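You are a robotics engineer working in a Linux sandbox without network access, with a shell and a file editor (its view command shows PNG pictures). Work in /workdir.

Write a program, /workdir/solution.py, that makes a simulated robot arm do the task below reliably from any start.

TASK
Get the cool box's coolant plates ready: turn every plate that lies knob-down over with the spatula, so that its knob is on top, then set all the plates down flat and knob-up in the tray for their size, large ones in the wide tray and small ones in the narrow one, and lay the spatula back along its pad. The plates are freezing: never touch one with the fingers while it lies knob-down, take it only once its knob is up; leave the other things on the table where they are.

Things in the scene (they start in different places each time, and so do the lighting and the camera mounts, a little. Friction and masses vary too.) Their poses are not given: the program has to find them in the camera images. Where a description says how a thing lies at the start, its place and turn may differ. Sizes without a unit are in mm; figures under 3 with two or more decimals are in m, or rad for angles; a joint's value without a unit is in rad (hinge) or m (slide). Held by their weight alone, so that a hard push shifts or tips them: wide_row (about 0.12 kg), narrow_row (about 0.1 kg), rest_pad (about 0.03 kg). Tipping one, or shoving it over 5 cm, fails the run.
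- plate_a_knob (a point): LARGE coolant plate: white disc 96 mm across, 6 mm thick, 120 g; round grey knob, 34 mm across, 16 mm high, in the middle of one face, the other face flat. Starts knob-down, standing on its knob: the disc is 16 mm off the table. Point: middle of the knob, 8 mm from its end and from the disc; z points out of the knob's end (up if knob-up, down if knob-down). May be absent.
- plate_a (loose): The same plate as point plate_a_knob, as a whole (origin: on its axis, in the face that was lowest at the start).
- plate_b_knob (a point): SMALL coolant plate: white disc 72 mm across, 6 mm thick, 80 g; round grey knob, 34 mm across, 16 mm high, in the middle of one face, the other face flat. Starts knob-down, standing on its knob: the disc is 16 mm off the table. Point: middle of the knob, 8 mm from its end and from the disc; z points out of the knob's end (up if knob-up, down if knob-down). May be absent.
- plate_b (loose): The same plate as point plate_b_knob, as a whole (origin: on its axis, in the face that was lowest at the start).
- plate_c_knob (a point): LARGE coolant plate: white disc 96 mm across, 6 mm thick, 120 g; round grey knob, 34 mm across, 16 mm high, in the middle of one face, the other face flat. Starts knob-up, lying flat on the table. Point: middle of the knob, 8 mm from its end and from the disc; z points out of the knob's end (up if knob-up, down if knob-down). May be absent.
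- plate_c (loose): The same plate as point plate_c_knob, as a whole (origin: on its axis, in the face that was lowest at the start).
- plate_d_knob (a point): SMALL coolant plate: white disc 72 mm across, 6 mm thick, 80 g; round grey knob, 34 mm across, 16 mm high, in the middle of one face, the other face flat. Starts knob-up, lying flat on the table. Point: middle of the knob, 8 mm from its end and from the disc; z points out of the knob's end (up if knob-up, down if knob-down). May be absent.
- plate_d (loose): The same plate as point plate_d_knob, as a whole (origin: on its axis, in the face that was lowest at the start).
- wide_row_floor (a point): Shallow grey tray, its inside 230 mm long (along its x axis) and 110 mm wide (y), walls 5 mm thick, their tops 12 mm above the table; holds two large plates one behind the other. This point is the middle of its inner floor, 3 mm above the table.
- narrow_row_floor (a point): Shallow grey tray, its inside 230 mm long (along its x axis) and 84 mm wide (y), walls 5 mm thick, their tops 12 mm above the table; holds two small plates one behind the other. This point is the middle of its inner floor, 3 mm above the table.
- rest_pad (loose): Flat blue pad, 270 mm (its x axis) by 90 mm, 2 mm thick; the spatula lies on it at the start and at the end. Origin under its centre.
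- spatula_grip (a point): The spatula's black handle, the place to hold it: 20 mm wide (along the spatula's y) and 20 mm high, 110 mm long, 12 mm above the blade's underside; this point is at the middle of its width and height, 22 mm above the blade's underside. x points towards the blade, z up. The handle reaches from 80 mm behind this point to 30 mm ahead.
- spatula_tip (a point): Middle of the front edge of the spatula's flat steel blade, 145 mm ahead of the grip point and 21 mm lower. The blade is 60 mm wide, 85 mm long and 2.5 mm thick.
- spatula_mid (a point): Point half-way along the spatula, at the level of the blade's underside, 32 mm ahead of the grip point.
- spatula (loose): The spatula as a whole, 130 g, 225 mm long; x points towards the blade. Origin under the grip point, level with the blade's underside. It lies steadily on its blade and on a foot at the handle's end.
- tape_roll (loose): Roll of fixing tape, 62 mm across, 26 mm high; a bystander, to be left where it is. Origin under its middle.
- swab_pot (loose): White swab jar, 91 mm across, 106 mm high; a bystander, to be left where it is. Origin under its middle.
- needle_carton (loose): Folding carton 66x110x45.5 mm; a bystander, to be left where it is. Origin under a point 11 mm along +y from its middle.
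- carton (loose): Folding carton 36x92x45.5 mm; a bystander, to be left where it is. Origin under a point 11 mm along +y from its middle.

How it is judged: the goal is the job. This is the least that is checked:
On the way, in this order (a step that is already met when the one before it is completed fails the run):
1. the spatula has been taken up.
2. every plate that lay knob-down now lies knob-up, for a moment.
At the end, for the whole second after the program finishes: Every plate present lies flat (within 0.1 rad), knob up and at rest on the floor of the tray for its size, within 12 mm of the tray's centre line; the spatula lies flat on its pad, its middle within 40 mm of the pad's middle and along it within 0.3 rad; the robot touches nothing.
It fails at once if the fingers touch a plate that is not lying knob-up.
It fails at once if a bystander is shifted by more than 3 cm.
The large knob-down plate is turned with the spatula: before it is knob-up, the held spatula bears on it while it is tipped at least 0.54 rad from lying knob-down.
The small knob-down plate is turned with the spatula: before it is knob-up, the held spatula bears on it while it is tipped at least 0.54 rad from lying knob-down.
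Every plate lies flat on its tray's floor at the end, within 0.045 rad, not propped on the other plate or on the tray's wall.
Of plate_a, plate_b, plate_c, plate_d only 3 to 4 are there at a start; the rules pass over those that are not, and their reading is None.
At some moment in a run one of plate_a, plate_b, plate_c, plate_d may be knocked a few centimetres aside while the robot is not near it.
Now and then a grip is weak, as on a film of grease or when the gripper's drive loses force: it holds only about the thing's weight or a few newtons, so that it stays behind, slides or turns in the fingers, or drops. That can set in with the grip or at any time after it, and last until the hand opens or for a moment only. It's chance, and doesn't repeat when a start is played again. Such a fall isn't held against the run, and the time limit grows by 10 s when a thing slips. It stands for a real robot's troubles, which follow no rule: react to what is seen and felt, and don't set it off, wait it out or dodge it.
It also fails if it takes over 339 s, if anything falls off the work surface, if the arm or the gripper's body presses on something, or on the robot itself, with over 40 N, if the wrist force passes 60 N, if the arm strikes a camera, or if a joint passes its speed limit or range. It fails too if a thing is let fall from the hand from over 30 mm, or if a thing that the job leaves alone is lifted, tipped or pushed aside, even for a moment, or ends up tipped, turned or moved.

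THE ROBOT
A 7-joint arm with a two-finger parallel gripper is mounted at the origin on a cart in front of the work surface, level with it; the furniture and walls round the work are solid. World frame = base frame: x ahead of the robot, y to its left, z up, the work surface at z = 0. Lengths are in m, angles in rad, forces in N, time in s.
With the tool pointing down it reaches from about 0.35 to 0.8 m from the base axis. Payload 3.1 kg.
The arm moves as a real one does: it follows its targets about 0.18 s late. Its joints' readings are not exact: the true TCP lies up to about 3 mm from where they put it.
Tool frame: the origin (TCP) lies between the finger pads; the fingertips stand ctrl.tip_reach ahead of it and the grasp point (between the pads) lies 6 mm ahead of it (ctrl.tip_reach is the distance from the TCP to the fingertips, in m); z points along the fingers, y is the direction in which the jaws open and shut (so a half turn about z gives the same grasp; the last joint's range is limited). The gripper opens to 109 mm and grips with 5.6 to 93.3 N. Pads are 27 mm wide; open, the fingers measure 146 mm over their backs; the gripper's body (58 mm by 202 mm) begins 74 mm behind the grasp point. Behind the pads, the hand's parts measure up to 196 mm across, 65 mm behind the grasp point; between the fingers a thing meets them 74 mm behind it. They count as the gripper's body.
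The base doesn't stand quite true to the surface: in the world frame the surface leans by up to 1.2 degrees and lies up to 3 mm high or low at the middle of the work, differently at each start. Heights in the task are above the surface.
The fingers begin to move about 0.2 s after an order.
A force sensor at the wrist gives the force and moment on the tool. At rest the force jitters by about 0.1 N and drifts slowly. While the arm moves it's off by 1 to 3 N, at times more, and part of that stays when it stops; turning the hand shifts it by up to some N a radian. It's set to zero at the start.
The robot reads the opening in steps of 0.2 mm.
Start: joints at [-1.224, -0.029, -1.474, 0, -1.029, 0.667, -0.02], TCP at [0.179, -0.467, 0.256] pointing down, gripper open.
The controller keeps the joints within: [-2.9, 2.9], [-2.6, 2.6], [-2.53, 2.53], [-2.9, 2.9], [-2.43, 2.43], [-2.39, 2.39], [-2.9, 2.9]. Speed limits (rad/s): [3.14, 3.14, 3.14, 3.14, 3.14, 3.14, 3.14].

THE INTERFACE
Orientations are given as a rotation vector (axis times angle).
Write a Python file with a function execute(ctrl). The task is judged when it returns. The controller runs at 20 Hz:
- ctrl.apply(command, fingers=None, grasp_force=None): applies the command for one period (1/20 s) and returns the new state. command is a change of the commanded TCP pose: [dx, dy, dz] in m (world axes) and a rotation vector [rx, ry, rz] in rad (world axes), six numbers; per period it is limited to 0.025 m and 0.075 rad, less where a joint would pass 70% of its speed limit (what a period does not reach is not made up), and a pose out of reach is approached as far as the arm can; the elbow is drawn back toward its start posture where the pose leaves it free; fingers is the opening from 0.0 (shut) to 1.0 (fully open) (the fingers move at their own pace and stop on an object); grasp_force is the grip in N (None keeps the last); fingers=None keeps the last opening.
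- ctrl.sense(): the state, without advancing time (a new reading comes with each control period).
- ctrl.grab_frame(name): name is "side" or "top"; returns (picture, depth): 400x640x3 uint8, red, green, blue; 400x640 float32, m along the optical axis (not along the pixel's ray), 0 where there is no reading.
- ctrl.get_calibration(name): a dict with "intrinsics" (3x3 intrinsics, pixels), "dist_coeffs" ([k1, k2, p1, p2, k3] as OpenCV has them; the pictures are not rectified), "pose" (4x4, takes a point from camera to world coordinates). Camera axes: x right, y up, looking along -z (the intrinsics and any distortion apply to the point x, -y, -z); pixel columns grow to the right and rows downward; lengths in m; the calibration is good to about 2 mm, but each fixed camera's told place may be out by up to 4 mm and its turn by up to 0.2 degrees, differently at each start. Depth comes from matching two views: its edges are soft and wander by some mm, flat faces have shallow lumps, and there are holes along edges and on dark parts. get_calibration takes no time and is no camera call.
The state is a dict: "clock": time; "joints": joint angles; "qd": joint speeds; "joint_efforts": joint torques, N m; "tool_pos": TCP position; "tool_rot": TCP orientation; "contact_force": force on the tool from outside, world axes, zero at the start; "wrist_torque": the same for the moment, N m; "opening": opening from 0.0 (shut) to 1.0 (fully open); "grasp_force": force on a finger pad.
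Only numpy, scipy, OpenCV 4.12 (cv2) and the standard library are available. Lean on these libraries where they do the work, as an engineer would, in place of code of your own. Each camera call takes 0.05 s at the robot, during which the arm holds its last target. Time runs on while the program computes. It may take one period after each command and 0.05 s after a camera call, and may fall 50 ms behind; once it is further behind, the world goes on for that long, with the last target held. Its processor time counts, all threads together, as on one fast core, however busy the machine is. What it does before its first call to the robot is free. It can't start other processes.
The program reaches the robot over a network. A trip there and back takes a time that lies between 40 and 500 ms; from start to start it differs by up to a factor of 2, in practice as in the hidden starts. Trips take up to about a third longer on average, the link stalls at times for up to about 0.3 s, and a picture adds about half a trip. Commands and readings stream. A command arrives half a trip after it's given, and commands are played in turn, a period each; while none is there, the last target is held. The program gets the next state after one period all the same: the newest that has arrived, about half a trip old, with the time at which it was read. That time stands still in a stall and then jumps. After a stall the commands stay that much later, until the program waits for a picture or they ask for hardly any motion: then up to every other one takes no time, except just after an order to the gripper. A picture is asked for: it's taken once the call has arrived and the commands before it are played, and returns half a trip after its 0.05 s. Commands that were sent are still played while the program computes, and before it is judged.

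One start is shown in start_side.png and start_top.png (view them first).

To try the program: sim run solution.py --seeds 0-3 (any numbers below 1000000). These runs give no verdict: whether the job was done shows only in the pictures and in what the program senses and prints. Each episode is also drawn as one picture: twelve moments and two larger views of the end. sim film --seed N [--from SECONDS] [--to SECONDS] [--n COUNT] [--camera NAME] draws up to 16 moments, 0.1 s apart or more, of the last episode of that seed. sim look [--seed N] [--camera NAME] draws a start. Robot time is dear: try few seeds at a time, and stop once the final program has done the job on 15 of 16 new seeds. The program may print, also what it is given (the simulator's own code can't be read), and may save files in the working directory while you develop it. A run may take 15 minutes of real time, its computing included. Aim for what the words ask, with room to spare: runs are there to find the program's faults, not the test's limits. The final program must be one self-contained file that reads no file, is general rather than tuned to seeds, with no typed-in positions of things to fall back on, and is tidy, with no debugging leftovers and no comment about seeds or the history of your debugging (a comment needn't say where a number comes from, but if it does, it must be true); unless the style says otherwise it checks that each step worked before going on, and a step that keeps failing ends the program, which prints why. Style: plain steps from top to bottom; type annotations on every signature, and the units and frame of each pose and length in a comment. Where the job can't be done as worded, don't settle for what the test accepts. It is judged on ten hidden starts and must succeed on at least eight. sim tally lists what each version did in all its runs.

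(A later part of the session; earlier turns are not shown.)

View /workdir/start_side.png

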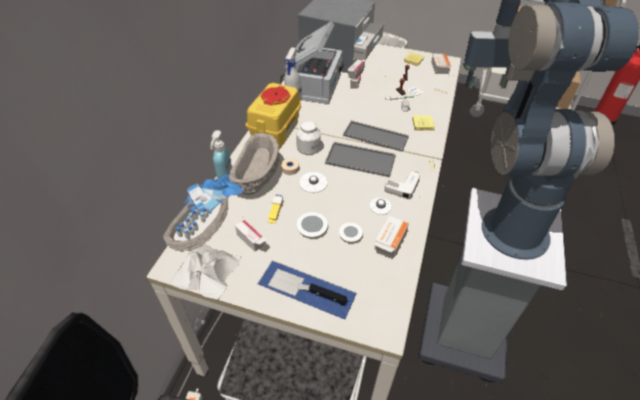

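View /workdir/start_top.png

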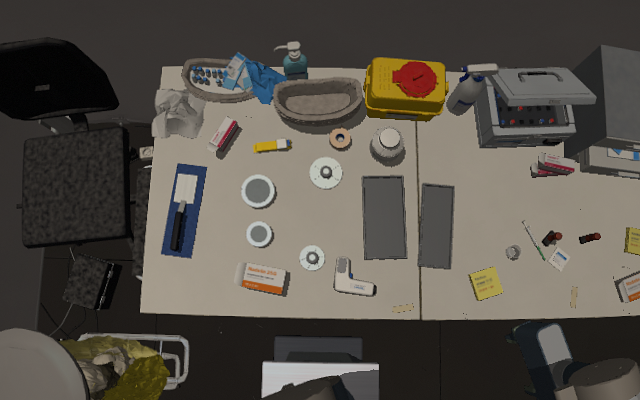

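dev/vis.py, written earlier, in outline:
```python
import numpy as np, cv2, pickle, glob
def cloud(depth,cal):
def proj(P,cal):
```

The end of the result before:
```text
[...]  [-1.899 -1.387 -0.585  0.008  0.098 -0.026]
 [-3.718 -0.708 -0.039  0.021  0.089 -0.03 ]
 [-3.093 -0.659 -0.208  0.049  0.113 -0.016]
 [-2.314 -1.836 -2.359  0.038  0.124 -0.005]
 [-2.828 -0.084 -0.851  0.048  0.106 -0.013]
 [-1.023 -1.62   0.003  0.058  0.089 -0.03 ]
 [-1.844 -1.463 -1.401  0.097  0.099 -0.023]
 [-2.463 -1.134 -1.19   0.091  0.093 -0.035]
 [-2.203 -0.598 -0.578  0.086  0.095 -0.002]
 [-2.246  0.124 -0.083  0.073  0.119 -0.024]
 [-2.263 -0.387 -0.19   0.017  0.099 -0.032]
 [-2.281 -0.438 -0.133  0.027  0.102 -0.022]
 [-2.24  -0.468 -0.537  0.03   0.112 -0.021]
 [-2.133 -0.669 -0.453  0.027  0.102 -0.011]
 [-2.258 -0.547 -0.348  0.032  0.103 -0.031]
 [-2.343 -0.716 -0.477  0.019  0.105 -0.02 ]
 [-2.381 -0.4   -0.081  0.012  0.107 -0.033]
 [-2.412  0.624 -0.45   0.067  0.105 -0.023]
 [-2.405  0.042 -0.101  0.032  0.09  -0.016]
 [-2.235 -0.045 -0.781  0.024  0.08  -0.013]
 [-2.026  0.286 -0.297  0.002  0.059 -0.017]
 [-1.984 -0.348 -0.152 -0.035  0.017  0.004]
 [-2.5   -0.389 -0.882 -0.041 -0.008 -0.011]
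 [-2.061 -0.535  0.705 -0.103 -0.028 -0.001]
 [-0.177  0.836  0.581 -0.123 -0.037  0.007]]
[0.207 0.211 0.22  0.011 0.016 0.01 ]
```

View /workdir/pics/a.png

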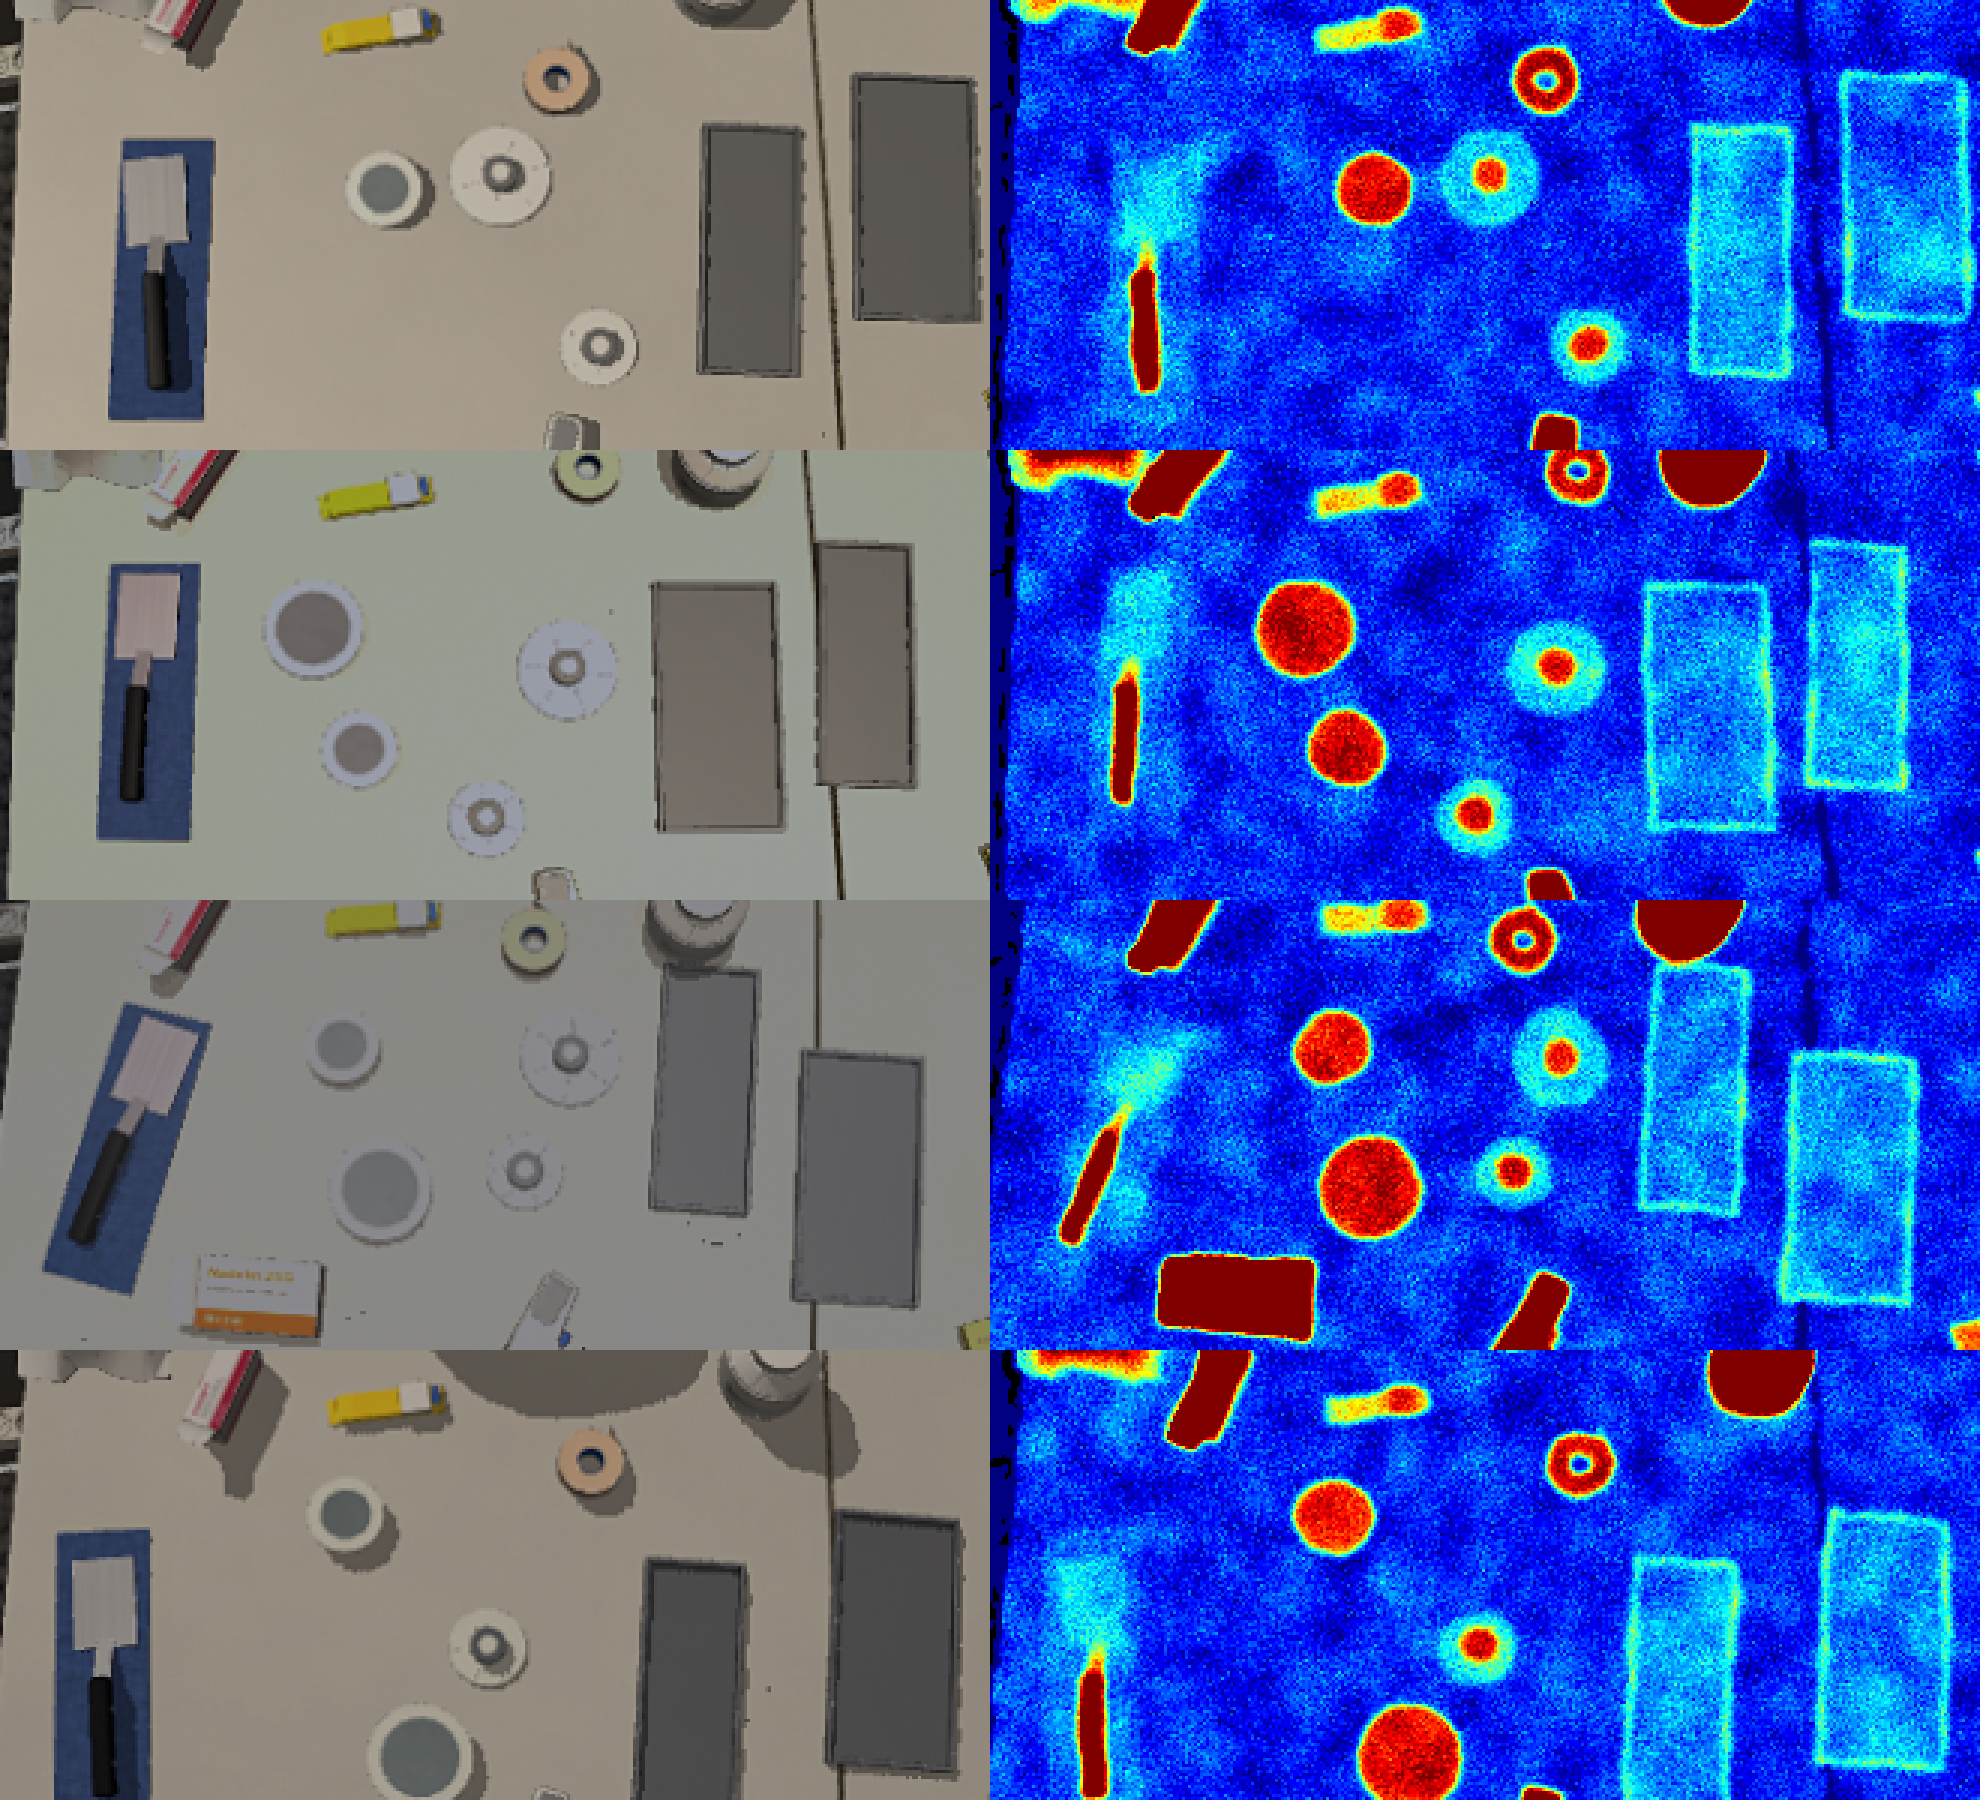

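```bash
cd /workdir; cat > dev/p1.py <<'E'
"""Turn the knob-down coolant plates over with the spatula, then put all plates in their trays.

Units: m, rad, N, s.  Unless a comment says otherwise, positions are in the TABLE frame: the
world frame tilted and shifted so that the work surface, as the cameras see it, is z = 0.
A flat pose is (x, y, heading).
"""
from __future__ import annotations

import itertools
from dataclasses import dataclass
from typing import Any, Callable

import cv2
import numpy as np
from scipy import ndimage, optimize
from scipy.spatial import cKDTree
from scipy.spatial.transform import Rotation

Array = np.ndarray

# Sizes of the things (m).
LARGE, SMALL = 0.048, 0.036                  # disc radii
DISC_THICK, KNOB_RADIUS, KNOB_HIGH = 0.006, 0.017, 0.016
PLATE_HIGH = DISC_THICK + KNOB_HIGH
TRAY_LONG = 0.230                            # inside
TRAY_WIDE = {LARGE: 0.110, SMALL: 0.084}     # inside, by the radius of the plates it takes
TRAY_WALL, TRAY_HIGH, TRAY_FLOOR = 0.005, 0.012, 0.003
PAD_LONG, PAD_WIDE, PAD_THICK = 0.270, 0.090, 0.002
# Spatula frame: origin at the grip point, x towards the blade, z up (m).
HANDLE_BACK, HANDLE_FRONT, HANDLE_WIDE = -0.080, 0.030, 0.020
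BLADE_BACK, BLADE_FRONT, BLADE_WIDE, BLADE_THICK = 0.060, 0.145, 0.060, 0.0025
GRIP_HIGH = 0.022                            # grip point above the blade's underside
SPATULA_MID = 0.032

# Map of the surface within the arm's reach (m): rows run along x, columns along y.
CELL = 0.002
MAP_ORIGIN = np.array([0.20, -0.56])
MAP_XY = MAP_ORIGIN + CELL * np.stack(np.mgrid[0:380, 0:570], axis=-1)


class Failed(Exception):
    """A step could not be done; the message says why."""


@dataclass
class Plate:
    xy: Array            # centre (m)
    radius: float        # LARGE or SMALL (m)
    knob_up: bool
    base: float = 0.0    # height of its underside's middle (m)
    tilt: float = 0.0    # lean of its disc (rad)


def along(heading: float) -> Array:
    """Unit vector in the surface for a heading (rad)."""
    return np.array([np.cos(heading), np.sin(heading)])


def wrap(angle: float, period: float = 2 * np.pi) -> float:
    return (angle + period / 2) % period - period / 2


def from_pose(pose: Array, xy: Array) -> Array:
    """Points (m) given in the frame of a flat pose, in the table frame."""
    c, s = along(pose[2])
    return np.asarray(xy) @ np.array([[c, s], [-s, c]]) + pose[:2]


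def into_pose(pose: Array, xy: Array) -> Array:
    """Points (m) of the table frame, in the frame of a flat pose."""
    c, s = along(pose[2])
    return (xy - pose[:2]) @ np.array([[c, -s], [s, c]])


def box_distance(points: Array, low: Any, high: Any) -> Array:
    """Distance (m) of points from an axis-aligned box in their own frame; negative inside."""
    beyond = np.maximum(np.asarray(low) - points, points - np.asarray(high))
    return np.linalg.norm(np.maximum(beyond, 0), axis=-1) + np.minimum(beyond.max(axis=-1), 0)


def rect_distance(pose: Array, size: Array, xy: Array) -> Array:
    """Distance (m) of points from a rectangle (length, width) centred on a flat pose."""
    return box_distance(into_pose(pose, xy), -size / 2, size / 2)


def tray_size(radius: float) -> Array:
    """Outside length and width (m) of the tray for plates of this radius."""
    return np.array([TRAY_LONG, TRAY_WIDE[radius]]) + 2 * TRAY_WALL


# ------------------------------------------------------------------------------- seeing

class Camera:
    """A fixed camera.  Its first pictures fix where the surface is."""

    def __init__(self, ctrl: Any, name: str) -> None:
        self.ctrl, self.name = ctrl, name
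        calibration = ctrl.get_calibration(name)
        self.matrix = np.asarray(calibration["intrinsics"], float)
        self.distortion = np.asarray(calibration["dist_coeffs"], float)
        pose = np.asarray(calibration["pose"], float)
        # Pose of OpenCV's camera axes: in the world frame until levelled, then the table frame.
        self.axes, self.place = pose[:3, :3] @ np.diag([1.0, -1.0, -1.0]), pose[:3, 3].copy()
        pixels = np.stack(np.meshgrid(np.arange(640.0), np.arange(400.0)), axis=-1)
        flat = cv2.undistortPoints(pixels.reshape(-1, 1, 2), self.matrix, self.distortion)
        self.rays = np.dstack([flat.reshape(400, 640, 2), np.ones((400, 640))])
        self.lookups: dict[float, Array] = {}

    def grab(self, count: int) -> tuple[Array, Array]:
        """Mean colour picture and mean depth (m, small holes filled, else NaN) of some frames."""
        frames = [self.ctrl.grab_frame(self.name) for _ in range(count)]
        colour = np.mean([f[0] for f in frames], axis=0).astype(np.float32)
        total = np.sum([f[1] for f in frames], axis=0).astype(np.float32)
        seen = np.sum([f[1] > 0 for f in frames], axis=0).astype(np.float32)
        total = np.where(seen > 0, total, cv2.blur(total, (5, 5)))
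        seen = np.where(seen > 0, seen, cv2.blur(seen, (5, 5)))
        return colour, np.where(seen > 0.01, total / np.maximum(seen, 0.01), np.nan)

    def cloud(self, depth: Array) -> Array:
        return (self.rays * depth[..., None]) @ self.axes.T + self.place

    def level(self, depth: Array) -> tuple[Rotation, Array]:
        """Move into the table frame; return that frame's turn and origin (m) in the world."""
        points = self.cloud(depth)[::2, ::2].reshape(-1, 3)
        reach = np.linalg.norm(points[:, :2], axis=1)
        points = points[(reach > 0.35) & (reach < 0.8) & (points[:, 0] > 0.3)]
        terms, plane = np.c_[points[:, :2], np.ones(len(points))], np.zeros(3)
        for band in (0.03, 0.012, 0.007, 0.005, 0.004, 0.004):
            near = np.abs(points[:, 2] - terms @ plane) < band
            plane = np.linalg.lstsq(terms[near], points[near, 2], rcond=None)[0]
        turn = Rotation.align_vectors([[-plane[0], -plane[1], 1.0]], [[0.0, 0.0, 1.0]])[0]
        origin = np.array([0.0, 0.0, plane[2]])
        self.axes = turn.inv().as_matrix() @ self.axes
        self.place = turn.inv().apply(self.place - origin)
        return turn, origin

    def project(self, xy: Array, z: float) -> Array:
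        """Pixels (column, row) of points at height z (m)."""
        points = (np.concatenate([xy, np.full_like(xy[..., :1], z)], axis=-1) - self.place) @ self.axes
        x, y = points[..., 0] / points[..., 2], points[..., 1] / points[..., 2]
        k1, k2, p1, p2, k3 = self.distortion
        r2 = x * x + y * y
        radial = 1 + r2 * (k1 + r2 * (k2 + r2 * k3))
        bent = np.stack([x * radial + 2 * p1 * x * y + p2 * (r2 + 2 * x * x),
                         y * radial + 2 * p2 * x * y + p1 * (r2 + 2 * y * y)], axis=-1)
        return bent * np.diag(self.matrix)[:2] + self.matrix[:2, 2]

    def sample(self, image: Array, xy: Array, z: float) -> Array:
        """Values of a one-channel picture at points at height z (m)."""
        pixels = self.project(xy, z)
        return ndimage.map_coordinates(image, [pixels[..., 1], pixels[..., 0]], order=1, mode="nearest")

    def to_map(self, image: Array, z: float) -> Array:
        """A picture laid on the map, true for things at height z (m)."""
        if z not in self.lookups:
            self.lookups[z] = self.project(MAP_XY, z).astype(np.float32)
        return cv2.remap(image.astype(np.float32), self.lookups[z], None, cv2.INTER_LINEAR)


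class View:
    """What a camera sees: colour, and for each pixel a point and its height (m)."""

    def __init__(self, camera: Camera, colour: Array, depth: Array) -> None:
        self.camera, self.colour = camera, colour
        self.points = camera.cloud(depth)
        self.height = np.nan_to_num(self.points[..., 2], nan=-1.0).astype(np.float32)
        self.grey = colour.mean(axis=2)
        self.surface_grey = float(np.median(self.grey[np.abs(self.height) < 0.003]))


def ring(inner: float, outer: float) -> Array:
    """Averaging kernel on the map for radii (m) from inner to outer."""
    reach = int(outer / CELL)
    radius = CELL * np.hypot(*np.mgrid[-reach:reach + 1, -reach:reach + 1])
    mask = ((radius >= inner) & (radius <= outer)).astype(np.float32)
    return mask / mask.sum()


def circle_outline(radius: float) -> tuple[Array, Array]:
    """Points (m) and outward normals of a circle round the origin."""
    normals = along(np.linspace(0, 2 * np.pi, 72, endpoint=False)).T
    return radius * normals, normals


def rect_outline(size: Array) -> tuple[Array, Array]:
    """Points (m) and outward normals of a rectangle round the origin."""
    points, normals = [], []
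    for axis, sign in itertools.product((0, 1), (-1, 1)):
        normal, edge = sign * np.eye(2)[axis], np.eye(2)[1 - axis]
        for offset in np.arange(0.004, size[1 - axis] - 0.003, 0.003) - size[1 - axis] / 2:
            points.append(normal * size[axis] / 2 + edge * offset)
            normals.append(normal)
    return np.array(points), np.array(normals)


def fit_outline(view: View, feature: Array, outline: tuple[Array, Array], guess: Array,
                z: float, search: float) -> tuple[Array, float]:
    """Flat pose near the guess at which the feature drops most across an outline at height z.

    Positions within search (m) of the guess are tried first.  Also returns the contrast, 0 to 1.
    """
    points, normals = outline
    pairs = np.stack([points - 0.002 * normals, points + 0.002 * normals])
    scale = np.array([0.001, 0.001, 0.01])

    def misfit(step: Array) -> float:
        inside, outside = view.camera.sample(feature, from_pose(guess + step * scale, pairs), z)
        return -float(np.tanh(inside - outside).mean())

    shifts = np.arange(-search, search + 1e-6, 0.002) / scale[0]
    start = min((np.array([x, y, 0.0]) for x in shifts for y in shifts), key=misfit)
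    best = optimize.minimize(misfit, start, method="Nelder-Mead", options={
        "initial_simplex": np.vstack([start, start + np.eye(3)]), "xatol": 0.1, "fatol": 1e-3})
    return guess + best.x * scale, -best.fun


def peaks(score: Array, least: float) -> list[tuple[int, int]]:
    """Map cells at which the score has a local maximum above a least value, best first."""
    tops = (score > least) & (score == cv2.dilate(score, np.ones((21, 21), np.uint8)))
    return sorted(map(tuple, np.argwhere(tops)), key=lambda cell: -score[cell])


def knob_score(view: View) -> Array:
    """Map of how far (m) a knob-sized spot stands above every side of the disc round it."""
    height = np.clip(view.camera.to_map(view.height, PLATE_HIGH), -0.01, 0.08)
    top = cv2.filter2D(height, -1, ring(0, 0.011))
    around = cv2.dilate(cv2.blur(height, (5, 5)), (ring(0.027, 0.030) > 0).astype(np.uint8))
    return np.where((top > 0.014) & (top < 0.045), top - around, 0).astype(np.float32)


def find_knob_up(view: View) -> list[Plate]:
    """Plates that show a knob in the middle of a bright disc."""
    plates, bright = [], np.log(view.colour[..., 2] + 5) / 0.15
    for cell in peaks(knob_score(view), 0.003):
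        guess = np.r_[MAP_XY[cell], 0.0]
        top = view.camera.sample(view.height, guess[:2] + circle_outline(0.006)[0], PLATE_HIGH).mean()
        face = max(top - KNOB_HIGH, DISC_THICK)
        fits = {radius: fit_outline(view, bright, circle_outline(radius), guess, face, 0.006)
                for radius in (LARGE, SMALL)}
        radius = max(fits, key=lambda r: fits[r][1])
        pose, contrast = fits[radius]
        spots = np.vstack([circle_outline(r)[0] for r in np.arange(0.025, radius - 0.004, 0.003)])
        heights = view.camera.sample(view.height, pose[:2] + spots, face)
        plane = np.linalg.lstsq(np.c_[spots, np.ones(len(spots))], heights, rcond=None)[0]
        white = np.median(view.camera.sample(view.colour[..., 2], pose[:2] + spots, face))
        knob = np.median(view.camera.sample(view.colour[..., 2], pose[:2] + circle_outline(0.013)[0], face + 0.012))
        DBG.append(('up',pose[:2].round(4),radius,[round(f[1],2) for f in fits.values()],plane.round(4),round(white/view.surface_grey,2),round(knob/white,2),round(top,4)))
        if contrast > 0.2 and plane[2] > 0.002 and knob < white:
            plates.append(Plate(pose[:2], radius, True, plane[2] - DISC_THICK, float(np.hypot(*plane[:2]))))
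    return plates


def find_knob_down(view: View) -> list[Plate]:
    """Plates that show as a whole flat disc at a plate's height."""
    plates, bright = [], np.log(view.colour[..., 2] + 5) / 0.15
    height = view.camera.to_map(view.height, PLATE_HIGH)
    level = (np.abs(cv2.blur(height, (3, 3)) - PLATE_HIGH) < 0.008).astype(np.float32)
    for radius in (LARGE, SMALL):
        filled = np.minimum(cv2.filter2D(level, -1, ring(0, radius - 0.003)),
                            cv2.filter2D(level, -1, ring(0, 0.010)))
        score = filled - cv2.filter2D(level, -1, ring(radius + 0.003, radius + 0.010))
        for cell in peaks(score, 0.6):
            pose, contrast = fit_outline(view, bright, circle_outline(radius),
                                         np.r_[MAP_XY[cell], 0.0], PLATE_HIGH, 0.004)
            DBG.append(('down',pose[:2].round(4),radius,round(contrast,2),score[cell].round(2),filled[cell].round(2)))
            if filled[cell] > 0.9 and contrast > 0.2:
                plates.append(Plate(pose[:2], radius, False))
    return plates


def find_tray(view: View, radius: float) -> Array:
    """Flat pose of the tray for plates of this radius, from its ridge of walls and its dark edge."""
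    size, step = tray_size(radius), 2
    height = np.clip(view.camera.to_map(view.height, TRAY_HIGH), 0, TRAY_HIGH)
    ridge = np.clip(cv2.GaussianBlur(height, (0, 0), 1) - cv2.medianBlur(
        np.uint8(height * 2e4), 15) / np.float32(2e4), 0, 0.004)
    low = view.camera.to_map(np.abs(view.height) < 0.016, TRAY_HIGH)
    dark = np.clip(1 - view.camera.to_map(view.grey, TRAY_HIGH) / view.surface_grey, 0, 0.15) / 0.15
    evidence = (ridge / 0.004 * low * (0.5 + dark)).astype(np.float32)
    evidence = cv2.GaussianBlur(evidence, (0, 0), 1.5)[::step, ::step]
    offsets = CELL * step * np.stack(np.mgrid[-36:37, -36:37], axis=-1)
    best, guess = 0.0, np.zeros(3)
    for heading in np.arange(-np.pi / 2, np.pi / 2, 0.04):
        walls = rect_distance(np.array([0, 0, heading]), size - TRAY_WALL, offsets)
        kernel = np.exp(-(walls / 0.003) ** 2).astype(np.float32)
        score = cv2.filter2D(evidence, -1, kernel / kernel.sum(), borderType=cv2.BORDER_CONSTANT)
        cell = np.unravel_index(score.argmax(), score.shape)
        if score[cell] > best:
            best, guess = score[cell], np.r_[MAP_XY[::step, ::step][cell], heading]
    if best < 0.25:
        raise Failed("a tray cannot be seen")
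    floor_spots = from_pose(guess, rect_outline(size - 0.03)[0])
    floor = np.percentile(view.camera.sample(view.grey, floor_spots, TRAY_FLOOR), 40)
    like_floor = -np.clip(np.abs(view.grey / floor - 1) / 0.25, 0, 1)
    pose, c = fit_outline(view, like_floor, rect_outline(size), guess, TRAY_HIGH, 0.004)
    pts=rect_outline(size-TRAY_WALL)[0]
    hs=cv2.GaussianBlur(np.clip(view.height,0,0.012),(0,0),0.7)
    o=optimize.minimize(lambda s:-1e3*view.camera.sample(hs,from_pose(guess+s*[.001,.001,.01],pts),TRAY_HIGH).mean(),np.zeros(3),method='Nelder-Mead',options={'initial_simplex':np.vstack([np.zeros(3),np.eye(3)])})
    DBG.append(('tray',radius,round(best,2),round(c,2),pose.round(4),((guess+o.x*[.001,.001,.01]-pose)*1e3).round(1)))
    return pose


def find_pad(view: View) -> Array:
    """Flat pose of the blue pad."""
    red, _, blue = np.moveaxis(view.colour + 1, 2, 0)
    blueness = np.clip((blue - red) / (blue + red) / 0.25, 0, 1)
    mask = (view.camera.to_map(blueness * (np.abs(view.height) < 0.012), PAD_THICK) > 0.6).astype(np.uint8)
    mask = cv2.morphologyEx(mask, cv2.MORPH_CLOSE, np.ones((7, 7), np.uint8))
    labels, count = ndimage.label(mask)
    if count == 0:
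        raise Failed("the pad cannot be seen")
    guess, size = enclosing_rect(MAP_XY[labels == 1 + np.bincount(labels.ravel())[1:].argmax()])
    if abs(size[1] - PAD_WIDE) > 0.025 or abs(size[0] - PAD_LONG) > 0.04:
        raise Failed("the pad cannot be seen whole")
    r=fit_outline(view, blueness, rect_outline(np.array([PAD_LONG, PAD_WIDE])), guess, PAD_THICK, 0.004)
    DBG.append(('pad',guess.round(4),size.round(3),r[0].round(4),round(r[1],2)))
    return r[0]


def enclosing_rect(xy: Array) -> tuple[Array, Array]:
    """Flat pose, heading along the long side, and size (m) of the least rectangle round points."""
    centre, (a, b), degrees = cv2.minAreaRect((xy * 1000).astype(np.float32))
    heading = wrap(np.radians(degrees + (90 if b > a else 0)), np.pi)
    return np.r_[np.array(centre) / 1000, heading], np.array([max(a, b), min(a, b)]) / 1000


def find_handle(view: View) -> tuple[Array, float]:
    """Flat pose of the black handle's middle (either way round) and its top's height (m)."""
    size = np.array([HANDLE_FRONT - HANDLE_BACK, HANDLE_WIDE])
    black = (view.colour.max(axis=2) < 0.35 * view.surface_grey) & (view.height > 0.016) & (view.height < 0.08)
    labels, count = ndimage.label(view.camera.to_map(black, GRIP_HIGH) > 0.5)
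    areas = np.bincount(labels.ravel()) * CELL ** 2
    found = []
    for label in 1 + np.flatnonzero(np.abs(areas[1:] / size.prod() - 1) < 0.6):
        guess, seen = enclosing_rect(MAP_XY[labels == label])
        found.append((float(np.abs(seen - size).sum()), guess))
    error, guess = min(found, key=lambda f: f[0], default=(np.inf, None))
    if error > 0.035:
        raise Failed("the spatula's handle cannot be seen")
    top = float(np.median(view.camera.sample(view.height, from_pose(guess, rect_outline(size * [0.8, 0.4])[0]), 0.03)))
    dark = -np.clip(view.colour.max(axis=2) / (0.4 * view.surface_grey), 0.5, 1) * 2
    pose, c = fit_outline(view, dark, rect_outline(size + 0.003), guess, top - HANDLE_WIDE / 2, 0.002)
    DBG.append(('handle',round(error,4),len(found),guess.round(4),pose.round(4),round(c,2),round(top,4)))
    return pose, top
DBG=[]
E
cat > dev/t1.py <<'E'
import sys,time; sys.path.insert(0,'dev')
from vis import files; import pickle
from p1 import *
np.set_printoptions(suppress=True,linewidth=200,legacy='1.25')
class C:
    def __init__(s,d): s.d=d; s.i=0
    def get_calibration(s,n): return s.d[n+'_cal']
    def grab_frame(s,n): s.i+=1; return s.d[n][s.i%4]
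for f in files:
    c=C(pickle.load(open(f,'rb'))); cam=Camera(c,'top'); col,dep=cam.grab(3); cam.level(dep); t=time.time(); v=View(cam,col,dep)
    DBG.clear(); P=find_knob_up(v)+find_knob_down(v); t1=time.time(); find_tray(v,LARGE); find_tray(v,SMALL); t2=time.time(); find_pad(v); find_handle(v)
    print(f,len(P),round(t1-t,2),round(t2-t1,2),round(time.time()-t2,2))
    for d in DBG: print('  ',*d)
    cam=Camera(c,'side'); col,dep=cam.grab(1); cam.level(dep); v=View(cam,col,dep); k=knob_score(v)
    print('   side',[(MAP_XY[c].round(3),k[c].round(4)) for c in peaks(k,0.002)])
E
python3 dev/t1.py
```

```text
/workdir/data/g0_47265.pkl 4 0.19 0.55 0.05
   up [ 0.4516 -0.0481] 0.036 [0.15, 0.77] [-0.0033 -0.0374  0.006 ] 1.11 0.53 0.0222
   up [0.6172 0.0394] 0.048 [0.82, 0.33] [-0.0061 -0.0018  0.0049] 1.1 0.53 0.0201
   up [ 0.484  -0.5571] 0.048 [0.13, 0.04] [-0.1826  0.028   0.0029] 0.9 1.0 0.0229
   up [0.7583 0.1264] 0.048 [0.01, -0.03] [0.0589 0.071  0.0032] 0.91 0.84 0.0212
   down [ 0.37   -0.4549] 0.048 -0.17 0.8 0.8
   down [0.6036 0.1484] 0.036 0.85 0.99 0.99
   down [0.6036 0.1484] 0.036 0.85 0.99 0.99
   down [ 0.3724 -0.4538] 0.036 0.17 0.71 1.0
   down [ 0.7105 -0.0106] 0.036 0.25 0.61 0.62
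   tray 0.048 0.84 0.43 [ 0.5858 -0.3582 -0.0763] [ 0.9 -0.   9.3]
   tray 0.036 0.75 0.32 [ 0.5405 -0.1949 -0.0852] [-2.3 -1.5 13.8]
   pad [ 0.5263  0.3636 -0.0303] [0.267 0.09 ] [ 0.5263  0.3637 -0.0278] 0.63
   handle 0.0035 1 [0.474  0.3625 0.0831] [0.4741 0.3616 0.0671] 0.45 0.0333
   side [(array([ 0.452, -0.032]), 0.0136), (array([0.618, 0.048]), 0.0125), (array([ 0.47 , -0.538]), 0.0086), (array([0.768, 0.132]), 0.0074), (array([0.612, 0.168]), 0.0023)]
/workdir/data/g1_47466.pkl 6 0.16 0.51 0.05
   up [ 0.5822 -0.0163] 0.036 [0.14, 0.7] [0.0222 0.0085 0.0059] 1.14 0.65 0.0231
   up [0.4647 0.0194] 0.048 [0.75, 0.3] [0.0176 0.0285 0.006 ] 1.2 0.65 0.0219
   up [0.7525 0.1182] 0.048 [0.01, -0.02] [0.0987 0.1202 0.0037] 0.93 1.02 0.0217
   up [ 0.4656 -0.5671] 0.036 [0.07, 0.09] [-0.0294  0.2479  0.0028] 0.92 0.99 0.023
   down [0.5958 0.1425] 0.048 0.76 0.97 0.97
   down [ 0.3683 -0.46  ] 0.048 -0.15 0.83 0.83
   down [0.4476 0.1882] 0.036 0.8 0.99 0.99
   down [ 0.7194 -0.0052] 0.036 0.15 0.67 0.67
   down [ 0.3709 -0.4579] 0.036 0.26 0.65 1.0
   down [ 0.3709 -0.4579] 0.036 0.26 0.65 1.0
   tray 0.048 0.77 0.44 [ 0.5677 -0.1641  0.0149] [ 0.   0.7 12.2]
   tray 0.036 0.72 0.48 [ 0.5448 -0.3205 -0.0586] [-1.4  1.8 -0.6]
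   pad [ 0.5528  0.3369 -0.0238] [0.269 0.088] [ 0.5528  0.3367 -0.0249] 0.62
   handle 0.0064 1 [ 0.4978  0.3428 -0.0644] [ 0.4975  0.3417 -0.0534] 0.54 0.0338
   side [(array([ 0.582, -0.002]), 0.0134), (array([0.464, 0.03 ]), 0.0109), (array([ 0.456, -0.54 ]), 0.0074), (array([0.368, 0.054]), 0.0036), (array([0.764, 0.124]), 0.0033)]
/workdir/data/g2_47647.pkl 5 0.15 0.52 0.05
   up [0.6668 0.0526] 0.048 [0.56, 0.27] [ 0.0122 -0.022   0.0066] 0.98 0.59 0.0228
   up [ 0.5581 -0.0369] 0.036 [0.01, 0.59] [ 0.0023 -0.0151  0.0054] 1.0 0.59 0.0216
   up [ 0.458  -0.5649] 0.048 [0.18, 0.12] [0.0012 0.179  0.0016] 0.88 1.0 0.023
   up [0.7583 0.1198] 0.048 [0.12, 0.09] [0.0682 0.165  0.0021] 0.88 0.83 0.0223
   down [0.5213 0.1599] 0.048 0.67 1.0 1.0
   down [ 0.3738 -0.4604] 0.048 0.06 0.82 0.82
   down [0.6407 0.1679] 0.036 0.67 1.0 1.0
   down [ 0.7424 -0.0456] 0.036 0.2 0.65 0.66
   down [ 0.3673 -0.4497] 0.036 0.23 0.63 1.0
   tray 0.048 0.8 0.45 [ 0.597  -0.2241  0.0686] [-1.5  1.6 11.4]
   tray 0.036 0.87 0.5 [ 0.6087 -0.3489 -0.0173] [-1.1  1.8 14.9]
   pad [ 0.485   0.431  -0.0641] [0.268 0.09 ] [ 0.4849  0.4304 -0.0696] 0.64
   handle 0.0056 1 [ 0.4361  0.4351 -0.073 ] [ 0.4339  0.4329 -0.1427] 0.66 0.032
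   side [(array([ 0.456, -0.544]), 0.0171), (array([0.67 , 0.052]), 0.0131), (array([ 0.56 , -0.034]), 0.013), (array([0.764, 0.122]), 0.0073), (array([0.72 , 0.344]), 0.0025)]
/workdir/data/g3_48015.pkl 3 0.15 0.51 0.04
   up [0.4929 0.0124] 0.036 [0.01, 0.66] [ 0.0089 -0.0186  0.0064] 1.13 0.54 0.025
   up [0.61  0.075] 0.048 [0.73, 0.27] [-0.0311 -0.0015  0.0044] 1.11 0.53 0.0212
   up [ 0.4692 -0.5609] 0.048 [0.11, 0.07] [-0.0443  0.0942  0.0014] 0.91 0.99 0.0181
   up [0.7638 0.1115] 0.048 [0.01, -0.01] [0.0181 0.1399 0.0014] 0.92 0.8 0.0195
   down [0.6128 0.178 ] 0.048 0.79 0.99 0.99
   down [ 0.377  -0.4621] 0.048 0.01 0.76 0.76
   down [ 0.3753 -0.463 ] 0.048 0.0 0.76 0.76
   down [ 0.3714 -0.451 ] 0.036 0.15 0.72 1.0
   tray 0.048 0.79 0.48 [ 0.5825 -0.3106 -0.0779] [-0.8  0.7  2.4]
   tray 0.036 0.73 0.42 [ 0.582  -0.1546  0.0375] [-1.3  0.5  9.8]
   pad [0.5218 0.4233 0.1377] [0.267 0.088] [0.522  0.4236 0.141 ] 0.53
   handle 0.0071 1 [0.4542 0.4161 0.209 ] [0.4539 0.4159 0.2215] 0.53 0.0331
   side [(array([0.598, 0.084]), 0.0135), (array([0.49 , 0.024]), 0.0125), (array([0.424, 0.41 ]), 0.0119), (array([ 0.46 , -0.538]), 0.0113), (array([0.484, 0.426]), 0.0108), (array([0.762, 0.132]), 0.0063)]
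/workdir/data/g4_76762.pkl 5 0.14 0.53 0.05
   up [0.4436 0.0548] 0.036 [0.01, 0.51] [ 0.0116 -0.006   0.0065] 1.12 0.59 0.0229
   up [ 0.5825 -0.027 ] 0.048 [0.58, 0.26] [ 0.0061 -0.0043  0.0057] 1.12 0.57 0.0217
   up [ 0.469 -0.564] 0.048 [0.18, 0.08] [-0.0587  0.1336  0.0032] 0.95 1.0 0.0236
   up [0.7758 0.1085] 0.048 [0.14, -0.02] [-0.0669  0.1087  0.0029] 0.95 1.0 0.0209
   down [0.6278 0.2136] 0.048 0.7 0.98 0.98
   down [ 0.3751 -0.4644] 0.048 0.03 0.77 0.77
   down [0.5106 0.1716] 0.036 0.66 0.99 0.99
   down [ 0.3689 -0.4532] 0.036 0.29 0.74 1.0
   tray 0.048 0.82 0.45 [ 0.5412 -0.1698 -0.0361] [ 1.3  1.3 -3.5]
   tray 0.036 0.77 0.41 [ 0.5779 -0.317  -0.0835] [ -2.6   2.  -15.4]
   pad [ 0.5677  0.3752 -0.0348] [0.268 0.089] [ 0.5675  0.3757 -0.0313] 0.67
   handle 0.0042 4 [ 0.5219  0.3842 -0.0666] [ 0.5204  0.3844 -0.0488] 0.63 0.0321
   side [(array([0.444, 0.064]), 0.0134), (array([ 0.586, -0.016]), 0.0116), (array([ 0.462, -0.54 ]), 0.0066), (array([0.76 , 0.132]), 0.005), (array([0.918, 0.424]), 0.0022)]
/workdir/data/g5_76963.pkl 5 0.15 0.53 0.05
   up [0.5796 0.0492] 0.048 [0.45, 0.23] [0.0031 0.0027 0.0059] 1.08 0.59 0.0219
   up [0.4271 0.0036] 0.036 [0.01, 0.34] [0.0157 0.0204 0.0067] 1.08 0.62 0.0235
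   up [ 0.4494 -0.5646] 0.036 [0.08, 0.08] [0.1626 0.1923 0.005 ] 0.96 1.0 0.0243
   up [0.7516 0.128 ] 0.048 [-0.0, -0.01] [0.0705 0.0601 0.0031] 0.96 0.64 0.0219
   down [0.5265 0.2278] 0.048 0.64 0.99 0.99
   down [ 0.3635 -0.452 ] 0.048 -0.22 0.78 0.78
   down [0.6443 0.1707] 0.036 0.62 0.96 0.96
   down [ 0.3641 -0.4522] 0.036 0.24 0.71 1.0
   tray 0.048 0.83 0.36 [ 0.5806 -0.3548 -0.0693] [2.7 1.4 1.8]
   tray 0.036 0.8 0.44 [ 0.6142 -0.1676 -0.0563] [ 3.2  0.3 -8.6]
   pad [ 0.5133  0.3585 -0.027 ] [0.267 0.089] [ 0.5136  0.3585 -0.0322] 0.55
   handle 0.006 1 [0.4642 0.3648 0.0605] [0.464  0.3651 0.0584] 0.59 0.0317
   side [(array([0.43, 0.01]), 0.0128), (array([0.584, 0.054]), 0.0127), (array([ 0.464, -0.542]), 0.0114), (array([0.764, 0.136]), 0.0081), (array([ 0.44, -0.11]), 0.0034)]
/workdir/data/g6_77873.pkl 8 0.16 0.51 0.05
   up [0.4411 0.0496] 0.036 [0.13, 0.62] [0.0261 0.0234 0.0048] 1.11 0.54 0.021
   up [0.5844 0.0456] 0.048 [0.71, 0.27] [-0.0145  0.0252  0.0053] 1.11 0.52 0.0211
   up [ 0.4689 -0.5668] 0.048 [0.1, 0.09] [-0.0291  0.1169  0.0026] 0.92 1.0 0.0208
   up [0.7699 0.1231] 0.048 [0.08, -0.02] [-0.0193  0.124   0.0019] 0.92 1.1 0.021
   down [0.6812 0.1828] 0.048 0.79 0.98 0.98
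   down [0.6812 0.1828] 0.048 0.79 0.98 0.98
   down [ 0.37   -0.4554] 0.048 -0.16 0.8 0.8
   down [0.4814 0.1588] 0.036 0.74 0.97 0.97
   down [ 0.3727 -0.453 ] 0.036 0.36 0.69 1.0
   down [ 0.3727 -0.453 ] 0.036 0.36 0.69 1.0
   down [ 0.3727 -0.453 ] 0.036 0.36 0.69 1.0
   tray 0.048 0.83 0.4 [ 0.5231 -0.1183 -0.0341] [-0.5  0.1 -8.9]
   tray 0.036 0.79 0.39 [ 0.5484 -0.356   0.0548] [-1.5  1.6  0.7]
   pad [ 0.5001  0.4394 -0.0931] [0.269 0.09 ] [ 0.4999  0.4394 -0.0937] 0.64
   handle 0.01 3 [0.441 0.443 0.   ] [0.4402 0.4415 0.0137] 0.54 0.0319
   side [(array([0.436, 0.054]), 0.013), (array([ 0.46, -0.54]), 0.0113), (array([0.584, 0.052]), 0.0103), (array([0.764, 0.132]), 0.0064), (array([0.472, 0.14 ]), 0.0021)]
/workdir/data/g7_77975.pkl 4 0.14 0.52 0.05
   up [0.5234 0.0015] 0.036 [0.01, 0.32] [-0.0148 -0.0103  0.0054] 1.05 0.73 0.0227
   up [ 0.637  -0.0365] 0.048 [0.41, 0.25] [-0.0085  0.0125  0.0052] 1.05 0.71 0.0212
   up [0.7619 0.1147] 0.048 [0.1, -0.04] [0.0124 0.138  0.0025] 0.98 0.89 0.0205
   down [0.4953 0.1357] 0.048 0.47 1.0 1.0
   down [ 0.3773 -0.469 ] 0.048 0.02 0.82 0.82
   down [0.6295 0.1814] 0.036 0.54 0.98 0.98
   down [ 0.3713 -0.4567] 0.036 0.18 0.65 1.0
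   down [0.7443 0.0194] 0.036 0.06 0.63 0.63
   tray 0.048 0.79 0.44 [ 0.5342 -0.3178 -0.0162] [-0.2  1.  -7.2]
   tray 0.036 0.73 0.45 [ 0.6141 -0.1678 -0.0266] [-0.9  1.4 -3.1]
   pad [ 0.524   0.3819 -0.1904] [0.269 0.09 ] [ 0.5238  0.3817 -0.1962] 0.66
   handle 0.004 1 [ 0.4805  0.3986 -0.2783] [ 0.4799  0.399  -0.2729] 0.56 0.0313
   side [(array([ 0.462, -0.542]), 0.0159), (array([0.522, 0.01 ]), 0.0129), (array([ 0.64, -0.03]), 0.0117), (array([0.766, 0.134]), 0.0046)]
/workdir/data/g8_88869.pkl 4 0.14 0.52 0.05
   up [0.5218 0.0513] 0.036 [0.09, 0.65] [-0.0322 -0.0489  0.0067] 1.06 0.52 0.0228
   up [ 0.4598 -0.5691] 0.036 [0.07, 0.07] [-0.0821  0.1689  0.0029] 0.91 1.0 0.0194
   up [0.7515 0.1056] 0.036 [0.11, 0.22] [0.113  0.2768 0.004 ] 0.94 0.61 0.022
   down [0.418  0.1095] 0.048 0.76 0.99 0.99
   down [ 0.3718 -0.4641] 0.048 0.07 0.78 0.78
   down [0.6406 0.1846] 0.036 0.7 0.98 0.98
   down [ 0.3613 -0.4549] 0.036 0.14 0.72 1.0
   down [ 0.6908 -0.0544] 0.036 -0.06 0.61 0.62
   tray 0.048 0.82 0.32 [ 0.536  -0.3265 -0.0728] [-2.7  0.8  7. ]
   tray 0.036 0.81 0.35 [ 0.4849 -0.1343 -0.0587] [ 2.   0.  -0.2]
   pad [0.4917 0.4081 0.0637] [0.267 0.089] [0.4919 0.4079 0.0639] 0.67
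   handle 0.0074 1 [0.431  0.3975 0.0713] [0.4303 0.3975 0.1058] 0.65 0.033
   side [(array([0.536, 0.06 ]), 0.0142), (array([ 0.466, -0.536]), 0.0077), (array([0.764, 0.128]), 0.0066), (array([ 0.392, -0.448]), 0.0023), (array([ 0.374, -0.008]), 0.002)]
/workdir/data/g9_89042.pkl 4 0.13 0.51 0.04
   up [0.6641 0.0088] 0.048 [0.67, 0.23] [-0.0409  0.0191  0.0043] 1.08 0.63 0.0212
   up [0.7683 0.136 ] 0.036 [0.01, 0.03] [-0.0492 -0.0316  0.0044] 0.9 1.01 0.0194
   down [0.5851 0.1524] 0.048 0.81 0.99 0.99
   down [ 0.3681 -0.4617] 0.048 -0.21 0.78 0.78
   down [0.4646 0.1145] 0.036 0.78 0.99 0.99
   down [ 0.3686 -0.456 ] 0.036 0.25 0.73 1.0
   down [ 0.7726 -0.0284] 0.036 0.17 0.63 0.65
   tray 0.048 0.79 0.48 [ 0.5562 -0.246   0.0511] [-0.9  1.8  7.1]
   tray 0.036 0.75 0.42 [ 0.5898 -0.1211 -0.0169] [-2.   0.7  0.6]
   pad [ 0.5471  0.3609 -0.1304] [0.269 0.09 ] [ 0.5473  0.3613 -0.1296] 0.65
   handle 0.0058 2 [ 0.4842  0.3749 -0.1799] [ 0.4841  0.3758 -0.1773] 0.59 0.0316
   side [(array([ 0.458, -0.542]), 0.0162), (array([0.662, 0.01 ]), 0.0124), (array([0.462, 0.106]), 0.0029), (array([ 0.342, -0.44 ]), 0.0021)]
/workdir/data/g10_89276.pkl 3 0.13 0.52 0.04
   up [0.5087 0.0443] 0.048 [0.68, 0.26] [-0.0283 -0.028   0.0058] 1.1 0.66 0.0209
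   up [ 0.4772 -0.563 ] 0.048 [0.14, 0.1] [-0.0737  0.1221  0.0035] 0.92 1.0 0.0218
   up [0.7615 0.1195] 0.048 [0.09, 0.07] [0.0513 0.0846 0.0021] 0.93 0.78 0.0196
   down [0.5318 0.2238] 0.048 0.77 1.0 1.0
   down [ 0.3786 -0.4669] 0.048 0.01 0.83 0.83
   down [0.6614 0.1934] 0.036 0.79 1.0 1.0
   down [ 0.3726 -0.4536] 0.036 0.19 0.65 1.0
   tray 0.048 0.86 0.43 [ 0.5779 -0.1522  0.0303] [-0.8  1.2  9.4]
   tray 0.036 0.86 0.45 [ 0.6099 -0.2988  0.0614] [-0.4  1.8 -4.1]
   pad [ 0.5333  0.3502 -0.2023] [0.268 0.09 ] [ 0.533   0.3502 -0.1974] 0.65
   handle 0.0053 1 [ 0.4863  0.3692 -0.245 ] [ 0.4858  0.3685 -0.2285] 0.53 0.0323
   side [(array([0.502, 0.052]), 0.0105), (array([ 0.466, -0.54 ]), 0.0072), (array([0.764, 0.13 ]), 0.0035), (array([0.758, 0.186]), 0.0032), (array([0.378, 0.006]), 0.0021)]
/workdir/data/g11_89712.pkl 4 0.15 0.51 0.05
   up [ 0.6054 -0.0612] 0.048 [0.65, 0.26] [-0.0065  0.033   0.0049] 1.1 0.59 0.0218
   up [0.4501 0.0248] 0.036 [0.17, 0.67] [ 0.0436 -0.0284  0.0053] 1.13 0.6 0.0206
   up [ 0.4628 -0.5653] 0.048 [0.18, 0.1] [-0.0125  0.1438  0.0028] 0.91 1.0 0.0218
   up [0.7764 0.1161] 0.048 [0.13, -0.01] [-0.0263  0.1474  0.002 ] 0.9 1.0 0.0211
   down [0.5211 0.1747] 0.048 0.66 0.98 0.98
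   down [ 0.3753 -0.4626] 0.048 0.03 0.79 0.79
   down [0.6775 0.109 ] 0.036 0.71 0.97 0.97
   down [ 0.3699 -0.4515] 0.036 0.18 0.71 1.0
   down [ 0.7242 -0.0534] 0.036 -0.0 0.61 0.67
   tray 0.048 0.75 0.44 [ 0.5795 -0.3353 -0.0596] [-0.2  1.  -9.9]
   tray 0.036 0.77 0.46 [ 0.5533 -0.2062  0.0516] [-0.6  0.9  1.8]
   pad [0.5484 0.3847 0.0312] [0.266 0.089] [0.5484 0.3849 0.0291] 0.6
   handle 0.0028 1 [ 0.4971  0.3906 -0.0689] [ 0.4973  0.3907 -0.0465] 0.46 0.033
   side [(array([0.448, 0.032]), 0.013), (array([ 0.6  , -0.048]), 0.0116), (array([ 0.464, -0.54 ]), 0.0086), (array([0.762, 0.14 ]), 0.006), (array([0.674, 0.112]), 0.0027)]
```

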